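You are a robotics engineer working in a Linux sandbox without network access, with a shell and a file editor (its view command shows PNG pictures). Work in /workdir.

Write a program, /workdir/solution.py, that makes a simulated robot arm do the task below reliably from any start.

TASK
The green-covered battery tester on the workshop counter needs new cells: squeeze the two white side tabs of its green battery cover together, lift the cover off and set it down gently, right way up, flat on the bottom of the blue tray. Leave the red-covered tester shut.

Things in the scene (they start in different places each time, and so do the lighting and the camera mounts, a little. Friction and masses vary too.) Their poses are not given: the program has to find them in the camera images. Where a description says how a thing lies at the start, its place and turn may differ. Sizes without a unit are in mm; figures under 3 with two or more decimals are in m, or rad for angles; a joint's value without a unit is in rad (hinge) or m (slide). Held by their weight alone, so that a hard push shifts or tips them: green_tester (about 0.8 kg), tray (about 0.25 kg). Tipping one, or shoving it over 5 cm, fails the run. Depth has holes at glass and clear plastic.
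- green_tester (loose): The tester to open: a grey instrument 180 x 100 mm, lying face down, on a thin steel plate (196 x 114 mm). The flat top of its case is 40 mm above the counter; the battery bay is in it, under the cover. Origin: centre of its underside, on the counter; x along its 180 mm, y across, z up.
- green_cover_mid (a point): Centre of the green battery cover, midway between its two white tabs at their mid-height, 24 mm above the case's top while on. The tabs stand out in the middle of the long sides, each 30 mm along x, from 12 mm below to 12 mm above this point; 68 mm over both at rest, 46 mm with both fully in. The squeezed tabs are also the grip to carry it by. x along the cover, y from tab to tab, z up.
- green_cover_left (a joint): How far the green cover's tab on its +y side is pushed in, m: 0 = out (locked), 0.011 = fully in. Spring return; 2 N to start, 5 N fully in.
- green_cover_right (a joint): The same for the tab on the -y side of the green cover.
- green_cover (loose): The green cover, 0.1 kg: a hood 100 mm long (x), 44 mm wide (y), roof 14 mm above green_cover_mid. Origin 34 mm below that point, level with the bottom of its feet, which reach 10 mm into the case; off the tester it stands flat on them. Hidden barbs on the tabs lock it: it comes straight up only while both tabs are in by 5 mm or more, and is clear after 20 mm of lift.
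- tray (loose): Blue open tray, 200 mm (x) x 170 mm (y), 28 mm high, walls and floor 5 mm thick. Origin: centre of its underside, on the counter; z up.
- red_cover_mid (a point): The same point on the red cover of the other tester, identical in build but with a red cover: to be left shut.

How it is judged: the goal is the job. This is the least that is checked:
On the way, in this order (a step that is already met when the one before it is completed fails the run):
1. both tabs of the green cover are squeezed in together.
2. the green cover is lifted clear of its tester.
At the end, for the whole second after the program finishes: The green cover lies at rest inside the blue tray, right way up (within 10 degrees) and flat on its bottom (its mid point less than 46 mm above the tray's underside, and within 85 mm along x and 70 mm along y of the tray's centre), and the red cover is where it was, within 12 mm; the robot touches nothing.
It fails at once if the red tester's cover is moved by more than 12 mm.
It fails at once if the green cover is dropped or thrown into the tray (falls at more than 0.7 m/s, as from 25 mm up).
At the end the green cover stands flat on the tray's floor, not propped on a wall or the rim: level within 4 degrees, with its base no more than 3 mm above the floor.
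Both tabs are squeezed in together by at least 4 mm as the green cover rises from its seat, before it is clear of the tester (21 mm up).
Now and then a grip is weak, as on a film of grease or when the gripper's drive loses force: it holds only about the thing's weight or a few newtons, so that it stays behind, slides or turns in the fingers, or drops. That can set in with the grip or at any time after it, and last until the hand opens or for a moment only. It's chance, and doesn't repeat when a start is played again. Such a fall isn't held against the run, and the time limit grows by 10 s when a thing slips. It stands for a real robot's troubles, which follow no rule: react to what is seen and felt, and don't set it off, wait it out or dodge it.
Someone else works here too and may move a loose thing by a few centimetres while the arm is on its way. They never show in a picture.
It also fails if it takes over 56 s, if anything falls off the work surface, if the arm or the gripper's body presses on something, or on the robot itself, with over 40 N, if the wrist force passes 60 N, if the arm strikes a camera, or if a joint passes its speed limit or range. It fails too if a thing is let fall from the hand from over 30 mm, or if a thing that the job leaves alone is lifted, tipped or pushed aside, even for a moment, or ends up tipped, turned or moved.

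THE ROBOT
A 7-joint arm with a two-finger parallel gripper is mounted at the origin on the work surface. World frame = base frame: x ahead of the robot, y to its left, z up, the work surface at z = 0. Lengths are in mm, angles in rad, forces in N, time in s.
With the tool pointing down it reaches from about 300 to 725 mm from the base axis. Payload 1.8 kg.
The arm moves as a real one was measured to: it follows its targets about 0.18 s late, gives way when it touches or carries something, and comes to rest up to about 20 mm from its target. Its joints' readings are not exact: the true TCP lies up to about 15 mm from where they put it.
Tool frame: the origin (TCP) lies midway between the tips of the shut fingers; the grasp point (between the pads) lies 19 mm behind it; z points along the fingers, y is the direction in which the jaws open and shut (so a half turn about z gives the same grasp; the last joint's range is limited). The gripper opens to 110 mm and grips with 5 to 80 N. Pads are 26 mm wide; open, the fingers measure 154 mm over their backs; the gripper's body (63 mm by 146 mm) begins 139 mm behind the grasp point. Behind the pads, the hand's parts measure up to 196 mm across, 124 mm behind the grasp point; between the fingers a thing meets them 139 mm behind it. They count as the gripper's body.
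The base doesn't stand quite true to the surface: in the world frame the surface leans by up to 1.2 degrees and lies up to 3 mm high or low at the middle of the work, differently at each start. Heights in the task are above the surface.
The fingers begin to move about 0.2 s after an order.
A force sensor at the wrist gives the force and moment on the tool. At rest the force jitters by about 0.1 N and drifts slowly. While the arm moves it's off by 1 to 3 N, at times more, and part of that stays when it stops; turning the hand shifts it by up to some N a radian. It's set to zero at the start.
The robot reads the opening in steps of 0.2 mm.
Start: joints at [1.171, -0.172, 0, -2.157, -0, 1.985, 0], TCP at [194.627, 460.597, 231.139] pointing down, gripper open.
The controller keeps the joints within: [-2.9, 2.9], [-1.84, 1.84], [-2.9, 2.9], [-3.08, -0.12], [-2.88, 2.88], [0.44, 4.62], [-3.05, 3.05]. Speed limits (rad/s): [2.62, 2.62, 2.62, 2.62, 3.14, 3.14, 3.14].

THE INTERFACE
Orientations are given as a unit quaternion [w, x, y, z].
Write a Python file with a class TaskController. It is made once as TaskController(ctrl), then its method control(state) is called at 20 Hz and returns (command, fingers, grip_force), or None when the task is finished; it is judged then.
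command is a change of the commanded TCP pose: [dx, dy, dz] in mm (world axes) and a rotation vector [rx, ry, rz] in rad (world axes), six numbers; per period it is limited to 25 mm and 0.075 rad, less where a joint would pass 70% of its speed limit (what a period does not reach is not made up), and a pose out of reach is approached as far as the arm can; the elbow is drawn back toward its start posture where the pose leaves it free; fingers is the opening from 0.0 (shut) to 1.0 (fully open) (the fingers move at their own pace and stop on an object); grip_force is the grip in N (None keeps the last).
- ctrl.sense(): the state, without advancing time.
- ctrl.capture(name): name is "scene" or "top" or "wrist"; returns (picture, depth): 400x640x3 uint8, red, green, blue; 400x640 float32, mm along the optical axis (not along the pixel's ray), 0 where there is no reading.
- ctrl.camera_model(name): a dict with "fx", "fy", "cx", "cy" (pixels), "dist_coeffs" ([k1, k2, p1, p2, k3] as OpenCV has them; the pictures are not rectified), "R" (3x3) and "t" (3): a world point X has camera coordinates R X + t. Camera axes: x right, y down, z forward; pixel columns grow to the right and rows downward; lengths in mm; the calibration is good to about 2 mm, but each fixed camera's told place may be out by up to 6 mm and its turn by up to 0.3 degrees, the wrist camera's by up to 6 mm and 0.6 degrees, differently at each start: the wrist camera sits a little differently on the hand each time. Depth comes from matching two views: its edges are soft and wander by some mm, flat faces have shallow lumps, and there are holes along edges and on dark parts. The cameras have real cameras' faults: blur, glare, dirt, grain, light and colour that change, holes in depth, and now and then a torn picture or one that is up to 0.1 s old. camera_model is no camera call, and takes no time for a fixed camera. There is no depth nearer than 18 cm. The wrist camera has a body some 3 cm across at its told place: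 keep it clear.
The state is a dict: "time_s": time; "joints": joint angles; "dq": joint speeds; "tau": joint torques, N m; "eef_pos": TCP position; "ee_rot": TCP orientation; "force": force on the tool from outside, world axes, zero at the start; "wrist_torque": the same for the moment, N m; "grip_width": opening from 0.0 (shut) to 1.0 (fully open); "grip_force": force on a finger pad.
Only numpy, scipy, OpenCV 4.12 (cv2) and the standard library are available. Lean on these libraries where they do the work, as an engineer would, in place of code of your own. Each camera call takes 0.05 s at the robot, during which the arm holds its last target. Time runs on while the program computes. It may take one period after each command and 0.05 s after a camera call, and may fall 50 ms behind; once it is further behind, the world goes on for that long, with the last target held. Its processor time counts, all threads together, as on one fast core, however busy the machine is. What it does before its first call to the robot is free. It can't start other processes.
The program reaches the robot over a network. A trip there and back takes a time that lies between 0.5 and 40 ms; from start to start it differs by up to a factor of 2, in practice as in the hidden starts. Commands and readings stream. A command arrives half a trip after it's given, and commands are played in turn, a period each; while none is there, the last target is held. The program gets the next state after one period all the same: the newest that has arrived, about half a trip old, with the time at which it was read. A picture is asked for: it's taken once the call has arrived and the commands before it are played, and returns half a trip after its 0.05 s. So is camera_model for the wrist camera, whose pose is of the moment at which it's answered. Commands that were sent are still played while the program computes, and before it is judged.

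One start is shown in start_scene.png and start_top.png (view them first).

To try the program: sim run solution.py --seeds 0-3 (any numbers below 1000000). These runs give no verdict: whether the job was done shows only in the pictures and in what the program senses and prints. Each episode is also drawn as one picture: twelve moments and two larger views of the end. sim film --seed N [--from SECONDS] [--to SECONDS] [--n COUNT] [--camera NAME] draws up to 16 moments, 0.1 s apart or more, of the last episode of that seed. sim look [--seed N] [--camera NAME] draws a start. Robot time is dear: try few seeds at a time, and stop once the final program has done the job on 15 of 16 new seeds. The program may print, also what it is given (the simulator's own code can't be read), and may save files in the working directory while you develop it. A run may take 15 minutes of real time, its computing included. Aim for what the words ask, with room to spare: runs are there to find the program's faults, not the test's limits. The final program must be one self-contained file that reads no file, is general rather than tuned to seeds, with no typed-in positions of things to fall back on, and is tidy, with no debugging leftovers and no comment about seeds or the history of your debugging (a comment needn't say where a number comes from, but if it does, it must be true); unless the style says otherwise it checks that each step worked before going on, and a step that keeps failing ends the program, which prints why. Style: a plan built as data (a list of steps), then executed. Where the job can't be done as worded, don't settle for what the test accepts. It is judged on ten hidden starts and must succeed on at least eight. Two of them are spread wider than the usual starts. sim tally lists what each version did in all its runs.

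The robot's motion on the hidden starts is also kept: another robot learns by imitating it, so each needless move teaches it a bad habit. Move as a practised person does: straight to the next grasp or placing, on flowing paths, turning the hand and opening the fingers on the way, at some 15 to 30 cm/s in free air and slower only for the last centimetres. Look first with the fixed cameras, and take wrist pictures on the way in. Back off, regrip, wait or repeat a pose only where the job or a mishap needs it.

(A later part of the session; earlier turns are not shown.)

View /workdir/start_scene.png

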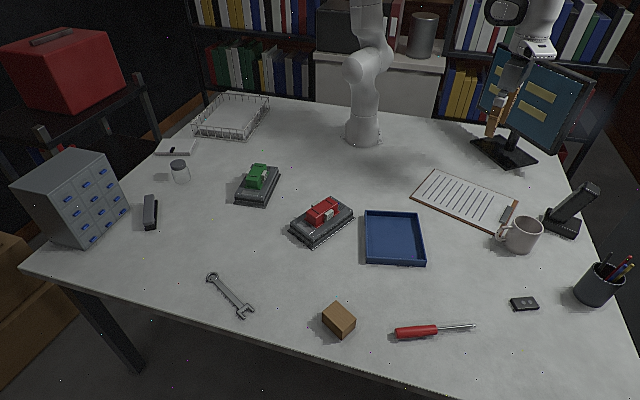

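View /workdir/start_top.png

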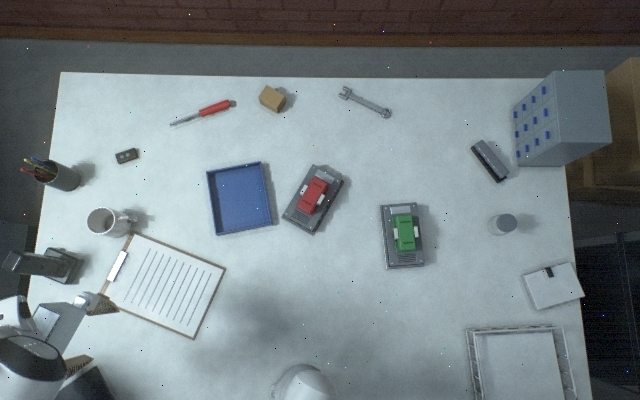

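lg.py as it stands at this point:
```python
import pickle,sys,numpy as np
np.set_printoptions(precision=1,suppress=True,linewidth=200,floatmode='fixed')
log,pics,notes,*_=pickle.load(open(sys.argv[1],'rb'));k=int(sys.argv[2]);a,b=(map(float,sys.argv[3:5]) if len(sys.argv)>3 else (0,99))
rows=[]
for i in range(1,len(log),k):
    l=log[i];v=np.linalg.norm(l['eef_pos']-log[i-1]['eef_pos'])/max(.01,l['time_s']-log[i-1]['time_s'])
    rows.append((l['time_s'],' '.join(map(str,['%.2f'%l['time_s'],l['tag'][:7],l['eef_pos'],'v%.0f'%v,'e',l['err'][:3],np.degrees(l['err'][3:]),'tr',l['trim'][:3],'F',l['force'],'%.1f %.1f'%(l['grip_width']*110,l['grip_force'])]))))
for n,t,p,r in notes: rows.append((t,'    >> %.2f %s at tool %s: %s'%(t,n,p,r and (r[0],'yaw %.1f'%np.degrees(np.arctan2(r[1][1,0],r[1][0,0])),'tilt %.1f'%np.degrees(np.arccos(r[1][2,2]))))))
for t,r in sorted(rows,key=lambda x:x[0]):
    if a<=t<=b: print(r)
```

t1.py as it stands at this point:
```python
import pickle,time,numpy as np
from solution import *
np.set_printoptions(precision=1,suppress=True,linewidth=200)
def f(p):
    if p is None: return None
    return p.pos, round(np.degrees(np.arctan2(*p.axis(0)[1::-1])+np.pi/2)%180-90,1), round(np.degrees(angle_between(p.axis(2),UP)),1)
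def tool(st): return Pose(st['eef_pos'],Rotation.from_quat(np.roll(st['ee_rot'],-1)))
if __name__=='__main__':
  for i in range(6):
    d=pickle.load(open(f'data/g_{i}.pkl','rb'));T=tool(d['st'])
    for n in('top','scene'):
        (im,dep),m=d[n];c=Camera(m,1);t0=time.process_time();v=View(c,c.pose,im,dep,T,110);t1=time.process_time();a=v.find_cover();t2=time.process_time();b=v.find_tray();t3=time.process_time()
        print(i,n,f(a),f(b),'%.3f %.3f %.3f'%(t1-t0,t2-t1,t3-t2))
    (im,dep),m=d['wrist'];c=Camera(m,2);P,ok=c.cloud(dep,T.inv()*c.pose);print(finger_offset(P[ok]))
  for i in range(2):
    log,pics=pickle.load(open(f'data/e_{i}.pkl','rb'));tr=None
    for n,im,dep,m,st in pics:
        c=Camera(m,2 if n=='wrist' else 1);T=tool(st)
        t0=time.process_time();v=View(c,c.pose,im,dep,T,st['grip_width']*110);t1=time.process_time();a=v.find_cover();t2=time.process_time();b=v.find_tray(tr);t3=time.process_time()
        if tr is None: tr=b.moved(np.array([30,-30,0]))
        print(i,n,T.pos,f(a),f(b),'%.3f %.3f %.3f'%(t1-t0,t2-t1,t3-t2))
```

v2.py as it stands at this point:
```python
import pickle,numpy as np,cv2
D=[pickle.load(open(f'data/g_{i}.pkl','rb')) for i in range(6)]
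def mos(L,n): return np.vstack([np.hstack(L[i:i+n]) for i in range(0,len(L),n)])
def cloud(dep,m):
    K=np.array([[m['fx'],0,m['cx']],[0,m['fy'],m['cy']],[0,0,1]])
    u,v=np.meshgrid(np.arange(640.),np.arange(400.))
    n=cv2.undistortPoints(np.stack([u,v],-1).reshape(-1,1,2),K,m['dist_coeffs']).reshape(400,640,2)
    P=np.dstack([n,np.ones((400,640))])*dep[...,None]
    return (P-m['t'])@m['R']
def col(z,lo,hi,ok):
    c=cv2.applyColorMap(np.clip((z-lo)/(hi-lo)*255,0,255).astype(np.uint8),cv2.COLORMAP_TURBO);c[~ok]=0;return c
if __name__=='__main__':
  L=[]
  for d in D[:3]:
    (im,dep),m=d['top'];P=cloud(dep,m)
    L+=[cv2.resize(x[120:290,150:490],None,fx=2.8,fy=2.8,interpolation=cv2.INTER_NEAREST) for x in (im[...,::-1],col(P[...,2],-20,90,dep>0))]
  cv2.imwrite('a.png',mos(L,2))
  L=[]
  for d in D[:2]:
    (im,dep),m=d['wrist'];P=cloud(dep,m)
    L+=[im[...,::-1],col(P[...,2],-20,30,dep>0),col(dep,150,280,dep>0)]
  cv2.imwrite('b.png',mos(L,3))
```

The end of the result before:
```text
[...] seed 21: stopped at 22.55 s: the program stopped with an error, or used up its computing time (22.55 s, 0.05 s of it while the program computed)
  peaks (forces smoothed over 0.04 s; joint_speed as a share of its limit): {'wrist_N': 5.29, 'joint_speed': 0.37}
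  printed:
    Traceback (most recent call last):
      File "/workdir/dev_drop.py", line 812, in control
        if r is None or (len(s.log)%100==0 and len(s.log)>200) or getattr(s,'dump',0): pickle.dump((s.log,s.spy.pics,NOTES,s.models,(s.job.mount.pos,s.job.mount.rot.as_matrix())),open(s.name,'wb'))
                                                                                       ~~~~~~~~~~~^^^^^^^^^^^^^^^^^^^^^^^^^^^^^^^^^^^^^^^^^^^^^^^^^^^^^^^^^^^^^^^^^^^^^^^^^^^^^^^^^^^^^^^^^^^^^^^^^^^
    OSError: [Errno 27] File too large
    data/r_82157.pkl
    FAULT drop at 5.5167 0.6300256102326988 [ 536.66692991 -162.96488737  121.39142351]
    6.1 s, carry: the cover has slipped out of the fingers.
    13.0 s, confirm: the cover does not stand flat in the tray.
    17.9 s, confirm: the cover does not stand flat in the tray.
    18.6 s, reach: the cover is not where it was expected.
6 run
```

```bash
cd /workdir; python3 - <<'E'
import cv2,glob,os,numpy as np
L=[cv2.imread(sorted(glob.glob(f'pics/film_*_{i}.png'),key=os.path.getmtime)[-1]) for i in (17,19,20,21)]
cv2.imwrite('a.png',cv2.resize(np.vstack([np.hstack(L[:2]),np.hstack(L[2:])]),None,fx=.83,fy=.83,interpolation=cv2.INTER_AREA))
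E
python3 lg.py data/r_39805.pkl 3 4.5 12; ls -la data; wc -l solution.py
```

View /workdir/a.png

```text
4.60 carry [500.2 196.4 136.0] v252 e [ 43.7 554.9  98.9] [ 0.9 -1.2 11.2] tr [ 0.5  1.9 -0.1] F [ 2.0  1.8 -0.6] 43.1 30.0
4.75 carry [498.8 151.7 134.8] v312 e [ 42.4 510.2  97.6] [ 0.6 -0.7 10.6] tr [ 0.4  1.8 -0.1] F [ 0.8  0.2 -0.7] 43.1 30.0
4.90 carry [494.4 106.4 132.7] v295 e [ 38.0 464.9  95.5] [ 0.4 -0.1  9.8] tr [ 0.3  1.7 -0.1] F [ 0.3 -0.1 -1.7] 43.1 30.0
5.05 carry [489.9  64.9 132.7] v273 e [ 33.5 423.3  95.6] [0.5 0.1 8.9] tr [0.2 1.7 0.0] F [ 0.7 -0.7 -0.5] 43.1 30.0
5.20 carry [486.2  24.8 133.7] v268 e [ 29.8 383.2  96.6] [0.6 0.1 7.9] tr [0.1 1.6 0.1] F [-0.3 -0.0  0.2] 71.7 0.0
5.35 carry [483.7 -15.4 135.6] v270 e [ 27.2 343.0  98.4] [ 0.7 -0.0  6.7] tr [0.1 1.5 0.2] F [ 0.2 -1.7  0.6] 65.7 0.0
5.50 halt [480.4 -55.9 136.3] v270 e [ 24.0 302.6  99.2] [ 0.8 -0.1  5.5] tr [-0.0  1.5  0.2] F [ 0.4 -0.2  0.4] 11.4 0.0
5.65 halt [474.3 -93.5 135.6] v237 e [ 17.9 265.0  98.5] [ 1.0 -0.1  4.3] tr [-0.1  1.4  0.3] F [ 0.0 -2.0  0.7] 0.5 0.0
5.80 let_go [ 469.2 -115.9  135.4] v102 e [-2.3  3.7 -4.4] [ 1.1  0.2 -0.4] tr [-0.0  1.2  0.5] F [ 0.0 -1.8  0.2] 0.5 0.0
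5.95 let_go [ 468.6 -118.6  135.5] v10 e [-2.9  1.1 -4.3] [ 1.1  0.2 -0.4] tr [0.4 1.1 1.0] F [ 0.2 -0.9  0.0] 9.5 0.0
6.10 let_go [ 469.6 -115.2  136.0] v22 e [-1.9  4.4 -3.9] [0.9 0.2 0.0] tr [1.0 0.1 2.1] F [ 0.5  0.3 -0.2] 66.2 0.0
    >> 6.21 cover at tool [ 469.9 -114.4  136.1]: None
    >> 6.31 cover at tool [ 470.1 -114.0  136.4]: None
6.36 inspect [ 470.1 -114.4  136.6] v4 e [-1.5  4.8 -3.2] [0.7 0.2 0.2] tr [ 1.9 -3.2  4.3] F [ 0.4 -0.2  0.3] 87.9 0.0
    >> 6.42 cover at tool [ 470.1 -114.4  136.6]: None
    >> 6.52 cover at tool [ 469.9 -115.2  136.7]: None
    >> 6.62 cover at tool [ 470.0 -116.1  137.0]: None
6.67 inspect [ 470.3 -116.8  137.5] v9 e [-1.0  2.6 -2.1] [ 0.5  0.1 -0.0] tr [ 2.7 -5.3  5.8] F [ 0.7 -0.2 -0.1] 88.1 0.0
    >> 6.72 cover at tool [ 470.3 -116.8  137.5]: None
    >> 6.83 cover at tool [ 470.8 -117.4  138.1]: None
    >> 6.93 cover at tool [ 471.2 -117.9  138.6]: None
6.98 inspect [ 471.6 -118.4  139.1] v7 e [ 0.2  1.0 -0.6] [ 0.2 -0.1  0.1] tr [ 2.8 -6.2  6.5] F [ 0.3 -0.3  0.0] 88.1 0.0
    >> 7.04 cover at tool [ 471.6 -118.4  139.1]: None
    >> 7.14 cover at tool [ 471.8 -118.8  139.4]: None
    >> 7.25 cover at tool [ 471.8 -119.1  139.6]: None
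7.30 inspect [ 471.9 -119.3  139.7] v2 e [ 0.4  0.3 -0.1] [ 0.1 -0.1  0.1] tr [ 2.6 -6.5  6.6] F [ 0.4 -0.2  0.0] 88.1 0.0
    >> 7.35 cover at tool [ 471.9 -119.3  139.7]: None
    >> 7.46 cover at tool [ 471.9 -119.4  139.8]: None
    >> 7.56 cover at tool [ 471.9 -119.6  139.9]: None
7.61 reach [ 471.9 -119.8  140.0] v2 e [   5.6 -122.0   94.8] [ 1.0 29.2 -3.1] tr [ 2.3 -6.5  6.5] F [ 0.5 -0.2 -0.2] 88.1 0.0
    >> 7.67 cover at tool [ 471.9 -119.8  140.0]: (array([459.7,   2.4,  56.5]), 'yaw 176.4', 'tilt 30.3')
    >> 7.67 tray at tool [ 471.9 -119.8  140.0]: (array([ 428.7, -344.2,    1.5]), 'yaw -10.4', 'tilt 1.1')
7.82 reach [ 472.0 -119.4  140.1] v10 e [   5.8 -121.6   94.9] [ 0.9 29.2 -3.0] tr [ 2.2 -6.3  6.4] F [ 0.5 -0.5 -0.1] 88.1 0.0
7.97 reach [ 474.5 -112.4  138.9] v76 e [   8.3 -114.6   93.7] [ 0.6 28.3 -2.2] tr [ 1.7 -5.8  6.2] F [ 1.3 -0.3  0.8] 105.5 0.0
8.12 reach [481.0 -94.5 133.1] v156 e [ 14.8 -96.6  87.8] [ 0.1 22.5 -1.3] tr [ 1.4 -5.6  6.2] F [ 1.8 -0.7  1.0] 109.8 0.0
    >> 8.22 cover at tool [481.2 -86.6 130.8]: (array([450.7,  -9.5,  58.7]), 'yaw 178.4', 'tilt 30.9')
8.32 reach [470.3 -62.2 124.1] v205 e [ 12.9 -52.5  76.6] [ 0.2 12.1 -1.7] tr [ 1.3 -5.6  6.2] F [-0.6  0.8  0.3] 110.0 0.0
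8.47 reach [455.2 -44.0 117.8] v156 e [ -9.1 -37.0  65.4] [-0.3  3.2  0.2] tr [ 1.1 -5.5  6.2] F [-0.9  0.1  0.1] 110.0 0.0
    >> 8.53 cover at tool [454.1 -43.5 117.2]: (array([449.6,  -2.6,  59.2]), 'yaw 178.6', 'tilt 30.5')
8.68 reach [435.9 -30.7 105.5] v77 e [-20.3 -27.7  57.5] [-0.4  1.7  0.3] tr [ 1.1 -5.2  6.1] F [-4.8 -1.3 -6.0] 110.0 0.0
8.82 reach [441.5 -22.0 102.8] v72 e [-14.7 -18.9  54.8] [-0.6  0.7  0.3] tr [ 1.0 -4.7  5.9] F [-0.1  0.2  0.4] 110.0 0.0
8.97 reach [440.2 -16.7  94.8] v53 e [-16.0 -13.6  46.8] [-0.6  1.1  0.4] tr [ 0.8 -3.6  5.1] F [ 0.2  0.1 -0.3] 110.0 0.0
9.12 reach [439.7 -15.2  92.4] v6 e [-16.4 -12.1  44.4] [-0.6  1.2  0.4] tr [ 0.5 -2.1  3.6] F [ 0.4 -0.1 -0.3] 110.0 0.0
9.28 reach [441.9 -15.4  93.2] v20 e [-14.3 -12.4  45.2] [-0.7  0.6  0.2] tr [ 0.1 -0.4  2.0] F [0.4 0.2 0.4] 110.0 0.0
9.43 reach [443.9 -15.2  91.3] v23 e [-12.3 -12.1  43.3] [-0.7  0.2  0.0] tr [-0.4  1.1  0.2] F [ 0.5 -0.1  0.6] 110.0 0.0
    >> 9.57 cover at tool [443.8 -14.1  88.5]: (array([448.6,   1.7,  58.7]), 'yaw 178.1', 'tilt 30.5')
9.62 reach [443.5 -13.0  86.1] v27 e [-11.6 -14.3  38.6] [-0.8  0.2  0.3] tr [-1.1  3.2 -1.9] F [ 0.4 -0.1 -0.1] 110.0 0.0
9.78 reach [444.2 -11.6  83.5] v23 e [-10.9 -12.9  36.0] [-0.7  0.1  0.2] tr [-1.6  4.9 -3.5] F [ 0.2 -0.3  0.7] 110.0 0.0
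9.93 reach [444.6  -8.2  79.7] v37 e [-10.6  -9.5  32.2] [-0.5 -0.0  0.1] tr [-2.1  6.5 -5.0] F [ 0.3 -0.5 -0.1] 110.0 0.0
10.07 reach [444.7  -5.3  75.4] v35 e [-10.4  -6.6  27.9] [-0.5 -0.1  0.3] tr [-2.6  8.1 -6.3] F [ 0.2  0.2 -0.0] 110.0 0.0
10.22 reach [445.9  -4.3  68.7] v54 e [-9.2 -5.6 21.2] [-0.3 -0.2 -0.3] tr [-2.7  9.6 -7.5] F [ 0.6 -0.7  0.3] 110.0 0.0
10.38 reach [446.5  -1.8  59.4] v65 e [-8.7 -3.1 11.9] [ 0.2 -0.1 -1.1] tr [-1.8 10.6 -8.6] F [ 0.8 -0.9  0.8] 110.0 0.0
    >> 10.48 cover at tool [446.6  -1.1  55.9]: (array([448.2,   3.0,  58.1]), 'yaw 178.4', 'tilt 30.5')
10.58 reach [447.9   0.3  48.9] v42 e [-6.8 -2.3  1.4] [ 0.3  0.2 -1.4] tr [ 0.7 11.3 -9.1] F [ 0.5 -0.6  0.3] 110.0 0.0
10.73 reach [450.3   2.9  46.2] v26 e [-4.5  0.2 -1.3] [ 0.4  0.4 -0.9] tr [ 2.3 11.1 -8.9] F [ 0.6 -0.4  0.2] 110.0 0.0
10.88 squeeze [452.9   4.1  46.1] v17 e [-1.8  1.4 -1.4] [ 0.4  0.3 -0.4] tr [ 2.3 11.1 -8.9] F [ 0.4 -0.3  0.3] 110.0 0.0
11.03 squeeze [454.2   4.4  46.4] v5 e [-0.6  1.7 -1.0] [ 0.3  0.2 -0.3] tr [ 2.3 11.1 -8.9] F [ 0.6 -0.4  0.1] 101.0 0.0
11.18 squeeze [454.5   4.5  46.6] v7 e [-0.3  1.9 -0.9] [ 0.4  0.2 -0.2] tr [ 2.3 11.1 -8.9] F [-0.4  1.0  1.0] 44.3 9.0
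11.33 lift [454.7   4.6  46.8] v0 e [ 26.7 348.4  19.8] [ -2.8 -29.3   8.4] tr [ 2.3 11.1 -8.9] F [ 0.2 -0.2  0.3] 43.1 30.0
11.48 lift [454.8   4.5  47.0] v5 e [ 26.8 348.3  20.0] [ -2.8 -29.3   8.5] tr [ 2.3 11.1 -8.9] F [ 0.7 -0.3  0.4] 43.1 29.8
11.63 lift [454.8   7.9  49.6] v37 e [ 26.9 351.6  22.6] [ -1.9 -29.3   9.5] tr [ 2.3 11.1 -8.9] F [ 0.5 -0.3 -1.6] 43.1 30.0
11.78 lift [453.9   9.9  56.2] v64 e [ 26.0 353.6  29.2] [ -1.4 -28.5   9.9] tr [ 2.3 11.1 -8.9] F [ 0.0  0.7 -1.8] 43.1 30.0
11.93 lift [456.5   5.7  73.4] v149 e [ 28.6 349.4  46.4] [ -2.1 -28.0   9.8] tr [ 2.3 11.1 -8.9] F [ 0.6  0.7 -2.9] 43.1 30.0
total 668776
drwxr-xr-x 2 agent agent     4096 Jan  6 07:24 .
drwxr-xr-x 4 agent agent     4096 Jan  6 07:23 ..
-rw-r--r-- 1 agent agent 27175670 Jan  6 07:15 e_0.pkl
-rw-r--r-- 1 agent agent 27186294 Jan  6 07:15 e_1.pkl
-rw-r--r-- 1 agent agent  7170384 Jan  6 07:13 g_0.pkl
-rw-r--r-- 1 agent agent  7170384 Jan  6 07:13 g_1.pkl
-rw-r--r-- 1 agent agent  7170384 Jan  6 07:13 g_2.pkl
-rw-r--r-- 1 agent agent  7170384 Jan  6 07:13 g_3.pkl
-rw-r--r-- 1 agent agent  7170384 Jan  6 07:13 g_4.pkl
-rw-r--r-- 1 agent agent  7170384 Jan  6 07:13 g_5.pkl
-rw-r--r-- 1 agent agent 19872770 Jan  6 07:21 r_107095.pkl
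-rw-r--r-- 1 agent agent 19855539 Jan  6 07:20 r_35544.pkl
-rw-r--r-- 1 agent agent 19859892 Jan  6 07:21 r_38789.pkl
-rw-r--r-- 1 agent agent 55838418 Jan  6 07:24 r_39805.pkl
-rw-r--r-- 1 agent agent 19891729 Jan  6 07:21 r_42690.pkl
-rw-r--r-- 1 agent agent 19868496 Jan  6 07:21 r_45277.pkl
-rw-r--r-- 1 agent agent 19879755 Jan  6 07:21 r_48095.pkl
-rw-r--r-- 1 agent agent 19859815 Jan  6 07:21 r_52863.pkl
-rw-r--r-- 1 agent agent 30705340 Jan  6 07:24 r_53856.pkl
-rw-r--r-- 1 agent agent 19896761 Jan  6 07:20 r_5502.pkl
-rw-r--r-- 1 agent agent 19850245 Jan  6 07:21 r_56895.pkl
-rw-r--r-- 1 agent agent 19872800 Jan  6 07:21 r_60605.pkl
-rw-r--r-- 1 agent agent 19855546 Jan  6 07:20 r_67529.pkl
-rw-r--r-- 1 agent agent 19860672 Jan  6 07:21 r_67768.pkl
-rw-r--r-- 1 agent agent 67108864 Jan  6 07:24 r_68378.pkl
-rw-r--r-- 1 agent agent 19882600 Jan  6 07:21 r_69446.pkl
-rw-r--r-- 1 agent agent 30694353 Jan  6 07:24 r_72806.pkl
-rw-r--r-- 1 agent agent 19857192 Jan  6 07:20 r_72871.pkl
-rw-r--r-- 1 agent agent 67108864 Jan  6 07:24 r_82157.pkl
-rw-r--r-- 1 agent agent 19857189 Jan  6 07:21 r_83450.pkl
-rw-r--r-- 1 agent agent 18048158 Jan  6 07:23 r_94866.pkl
-rw-r--r-- 1 agent agent 19859007 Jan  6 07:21 r_99854.pkl
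787 solution.py
```

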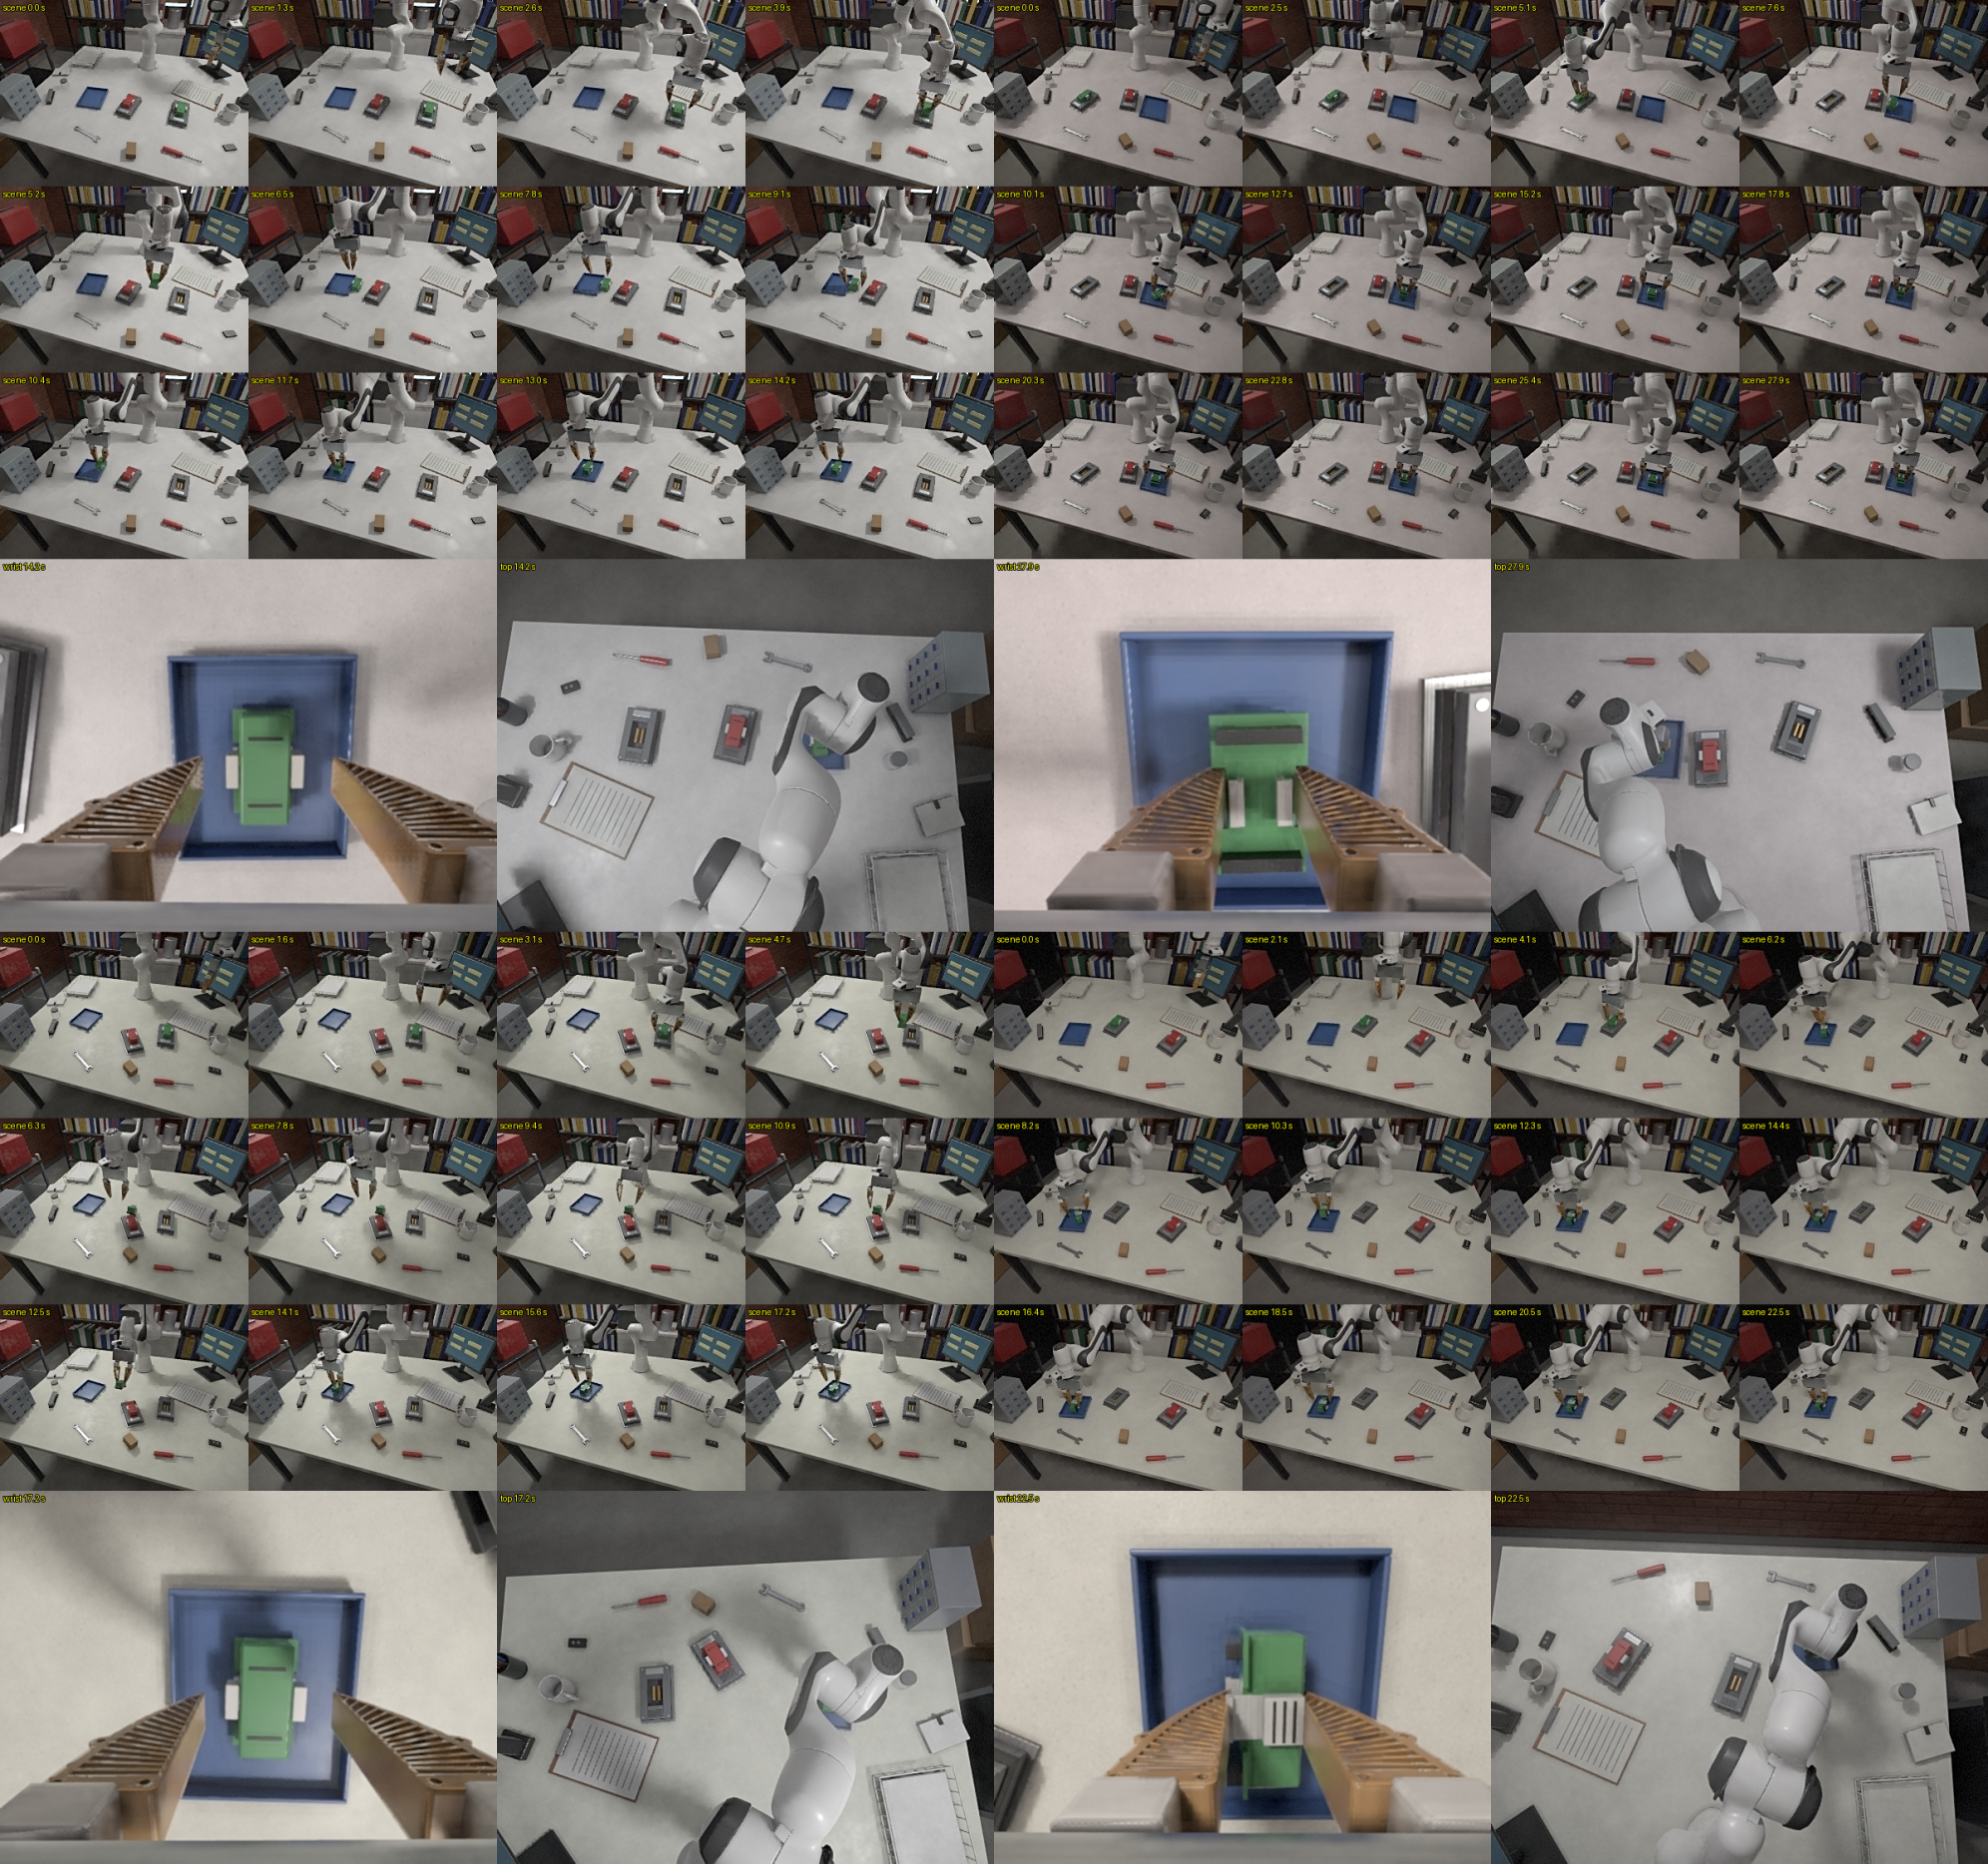

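```bash
cd /workdir; cat > salv.py <<'E'
import pickle,numpy as np
for f,o in (('r_68378','inv'),('r_82157','side')):
    u=pickle._Unpickler(open(f'data/{f}.pkl','rb'))
    try: u.load()
    except Exception as e: pass
    pics=[v for v in u.memo.values() if isinstance(v,tuple) and len(v)==5 and isinstance(v[0],str) and v[0] in('top','scene','wrist')]
    print(o,[(p[0],round(p[4]['time_s'],1),int(p[4]['eef_pos'][2]),int(p[4]['grip_width']*110)) for p in pics])
    pickle.dump(pics,open(f'data/{o}.pkl','wb'))
E
python3 salv.py; rm data/r_68378.pkl data/r_82157.pkl
cat > t2.py <<'E'
from t1 import *
import cv2
from v2 import mos,col
g=pickle.load(open('data/g_0.pkl','rb'));cam=Camera(g['wrist'][1],1);mount=tool(g['st']).inv()*cam.pose
L=[]
for o in('inv','side'):
    pics=[p for p in pickle.load(open(f'data/{o}.pkl','rb')) if p[0]=='wrist'][9:]
    R=[]
    for n,im,d,a,b in pics[:10]:
        R.append(cv2.resize(im[80:330,200:480,::-1],None,fx=1.4,fy=1.4))
    L+=R
cv2.imwrite('a.png',mos(L,5))
E
python3 t2.py
```

View /workdir/a.png

```text
inv [('wrist', 0.1, 229, 110), ('top', 0.2, 229, 110), ('wrist', 3.7, 150, 110), ('wrist', 3.9, 118, 110), ('wrist', 4.1, 91, 110), ('wrist', 4.5, 63, 110), ('wrist', 5.9, 98, 43), ('wrist', 8.5, 106, 85), ('wrist', 8.5, 106, 87), ('wrist', 9.0, 98, 110), ('wrist', 9.6, 55, 110), ('wrist', 9.9, 32, 110), ('wrist', 11.3, 64, 43), ('wrist', 11.4, 69, 43), ('wrist', 11.5, 74, 43), ('wrist', 12.3, 53, 43), ('wrist', 14.5, 107, 88), ('wrist', 14.6, 109, 88), ('wrist', 14.6, 109, 88), ('wrist', 15.0, 94, 108), ('wrist', 15.2, 59, 110), ('wrist', 15.6, 31, 110), ('wrist', 16.9, 61, 43), ('wrist', 17.0, 69, 43), ('wrist', 17.1, 79, 43), ('wrist', 17.6, 48, 43), ('wrist', 19.5, 103, 88), ('wrist', 19.5, 105, 88), ('wrist', 19.6, 105, 88), ('wrist', 19.9, 96, 106), ('wrist', 20.2, 56, 110), ('wrist', 20.5, 31, 110), ('wrist', 21.8, 62, 43), ('wrist', 21.9, 69, 43), ('wrist', 22.0, 79, 43), ('wrist', 22.5, 46, 43), ('wrist', 24.4, 103, 88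)]
side [('wrist', 0.1, 229, 110), ('top', 0.2, 229, 110), ('wrist', 2.8, 172, 110), ('wrist', 3.0, 124, 110), ('wrist', 3.2, 95, 110), ('wrist', 3.7, 67, 110), ('wrist', 5.1, 100, 43), ('wrist', 5.9, 117, 73), ('wrist', 7.2, 112, 88), ('wrist', 7.3, 116, 88), ('wrist', 7.7, 115, 108), ('wrist', 8.1, 84, 110), ('wrist', 8.6, 53, 110), ('wrist', 10.0, 83, 44), ('wrist', 10.1, 89, 44), ('wrist', 10.2, 95, 44), ('wrist', 10.9, 53, 44), ('wrist', 13.0, 108, 88), ('wrist', 13.1, 112, 88), ('wrist', 13.1, 114, 88), ('wrist', 13.2, 114, 88), ('wrist', 13.7, 76, 110), ('wrist', 13.9, 53, 110), ('wrist', 15.3, 83, 44), ('wrist', 15.3, 90, 44), ('wrist', 15.4, 97, 44), ('wrist', 16.0, 47, 44), ('wrist', 17.8, 105, 88), ('wrist', 17.9, 109, 88), ('wrist', 18.0, 109, 88), ('wrist', 18.1, 109, 88), ('wrist', 18.1, 109, 88), ('wrist', 18.2, 109, 88), ('wrist', 18.6, 79, 109), ('wrist', 19.4, 108, 110), ('wrist', 19.4, 112, 110), ('wrist', 19.5, 114, 110)]
```

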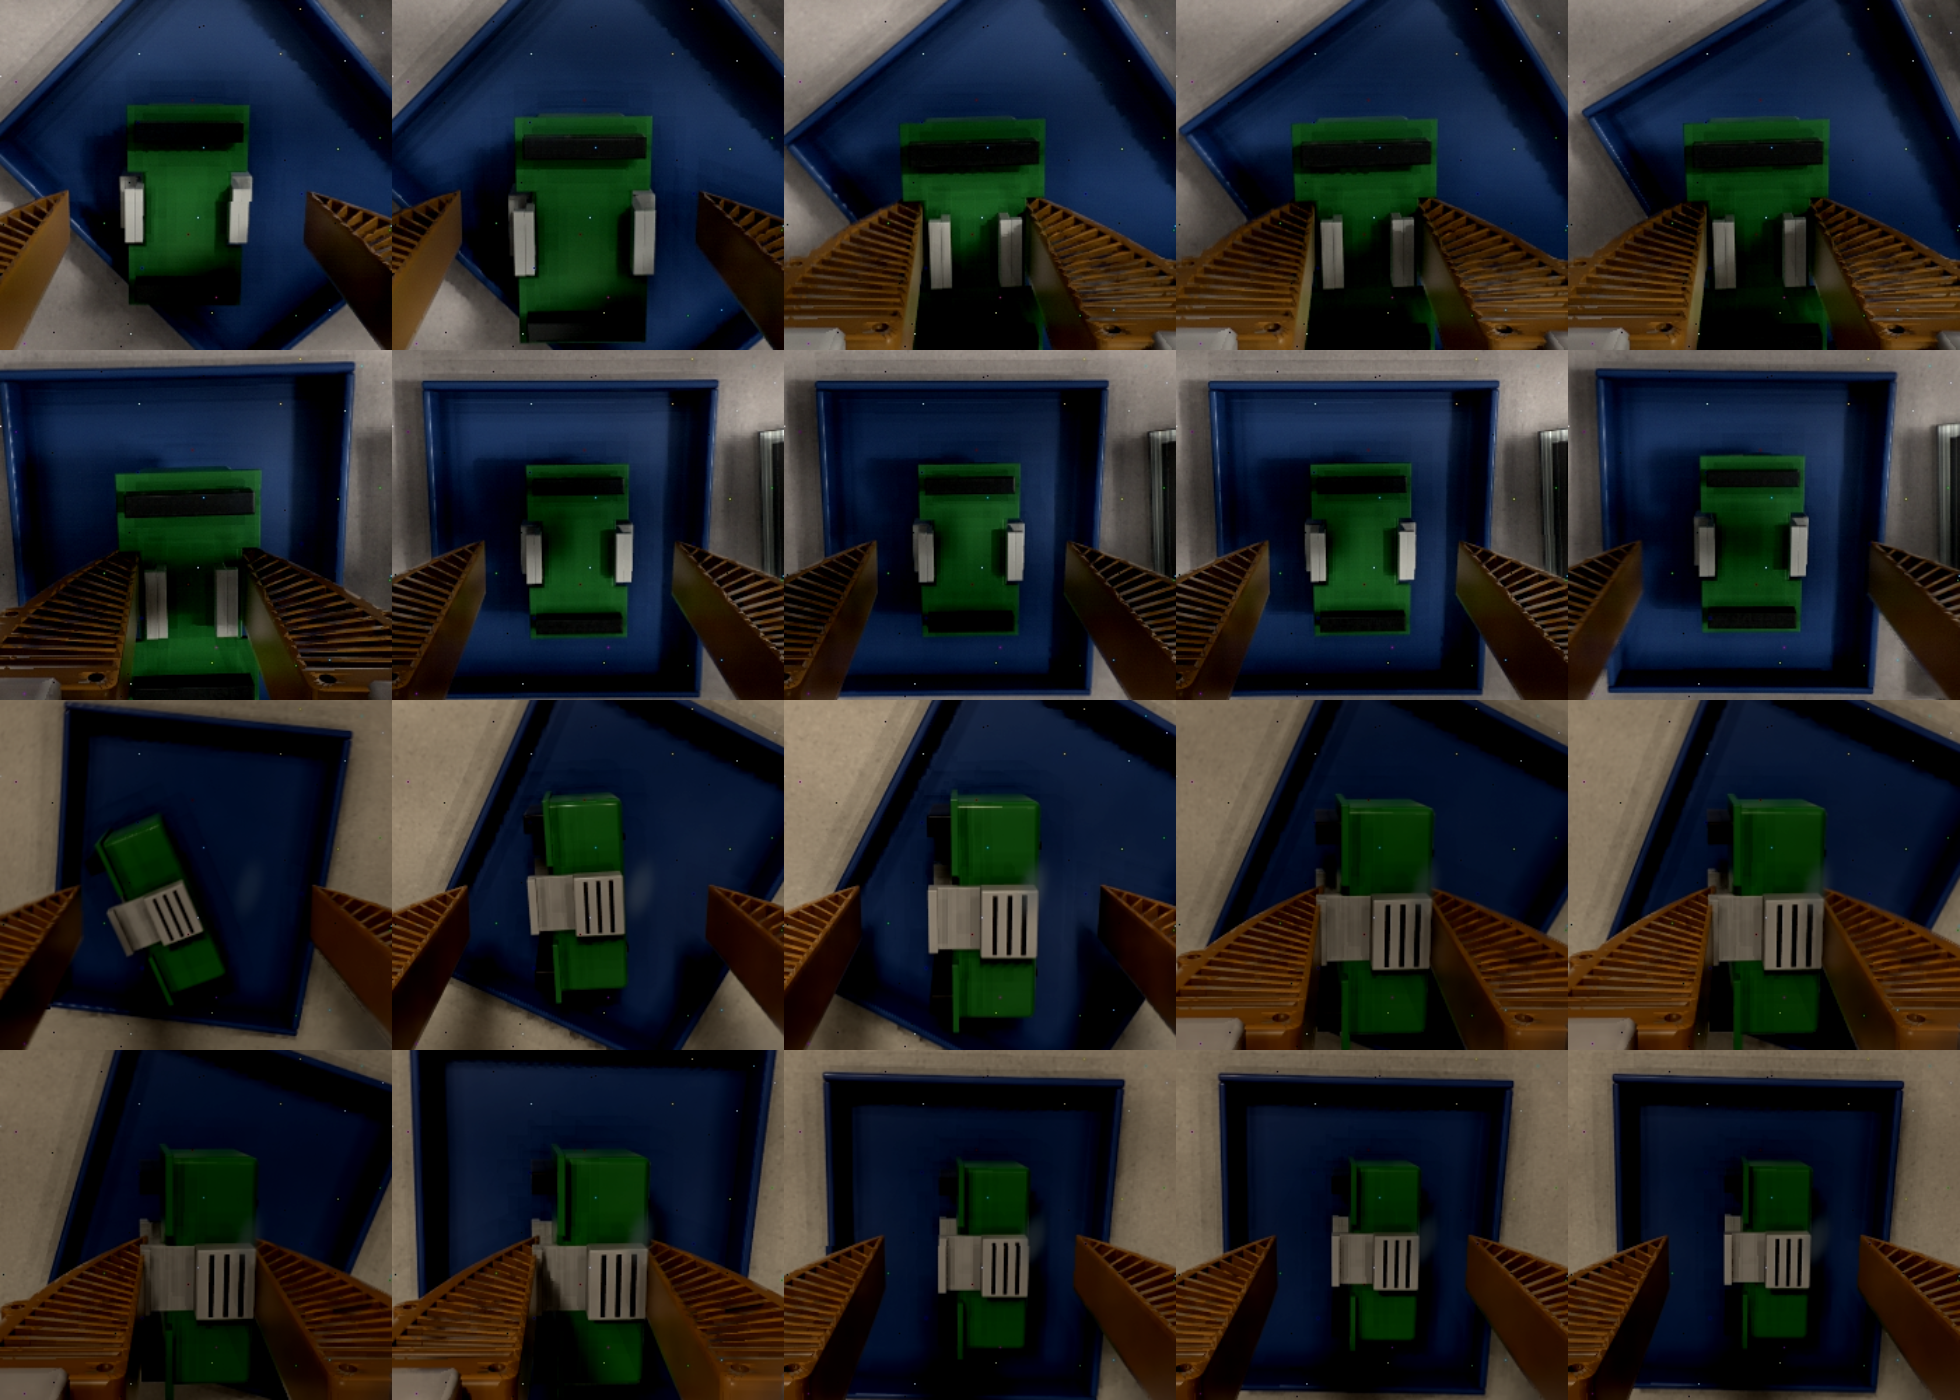

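```bash
cd /workdir; cat > t3.py <<'E'
from t1 import *
import cv2
from v2 import mos,col
g=pickle.load(open('data/g_0.pkl','rb'));cam=Camera(g['wrist'][1],1);mount=tool(g['st']).inv()*cam.pose
def W(o): return [p for p in pickle.load(open(f'data/{o}.pkl','rb')) if p[0]=='wrist']
I,S=W('inv'),W('side')
L=[]
for p in (I[16],I[19],S[17],S[20],S[4]):
    n,im,d,a,b=p;T=tool(a);v=View(cam,T*mount,im,d,T,a['grip_width']*110)
    gr=v.points[v.blobs(v.valid&v.green&(v.height>8))[0]] if p is not S[4] else v.points[v.valid&v.green&(v.height>70)]
    allg=v.points[v.valid&v.green&(v.height>(8 if p is not S[4] else 70))];allg=allg[np.linalg.norm(allg[:,:2]-np.median(gr[:,:2],0),axis=1)<90]
    f=v.surface.frame();r=long_rectangle(f.local(allg)[:,:2]);F=pose_on(f,r)
    Q=F.local(v.points[v.valid]);C=np.clip(im.reshape(-1,3)[v.valid][:,::-1]*2.2+30,0,255);k=(abs(Q[:,0])<62)&(abs(Q[:,1])<45);Q=Q[k];C=C[k]
    img=np.zeros((400,1500,3),np.uint8)
    for j,(ax,ay,ox,oy) in enumerate(((0,1,270,200),(0,2,800,380),(1,2,1290,380))):
        for t in range(-60,61,10):
            cv2.line(img,(ox+t*4,0),(ox+t*4,399),(70,70,70) if t else (0,0,160),1) if (j<2 or abs(t)<50) else 0
        for t in range(-40,91,10): cv2.line(img,(ox-200,oy-t*4),(ox+200,oy-t*4),(70,70,70) if t else (0,0,160),1)
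        img[np.clip(oy-Q[:,ay]*4,0,399).astype(int),(ox+Q[:,ax]*4).astype(int)]=C
    L.append(img)
cv2.imwrite('a.png',np.vstack(L))
E
python3 t3.py
```

View /workdir/a.png

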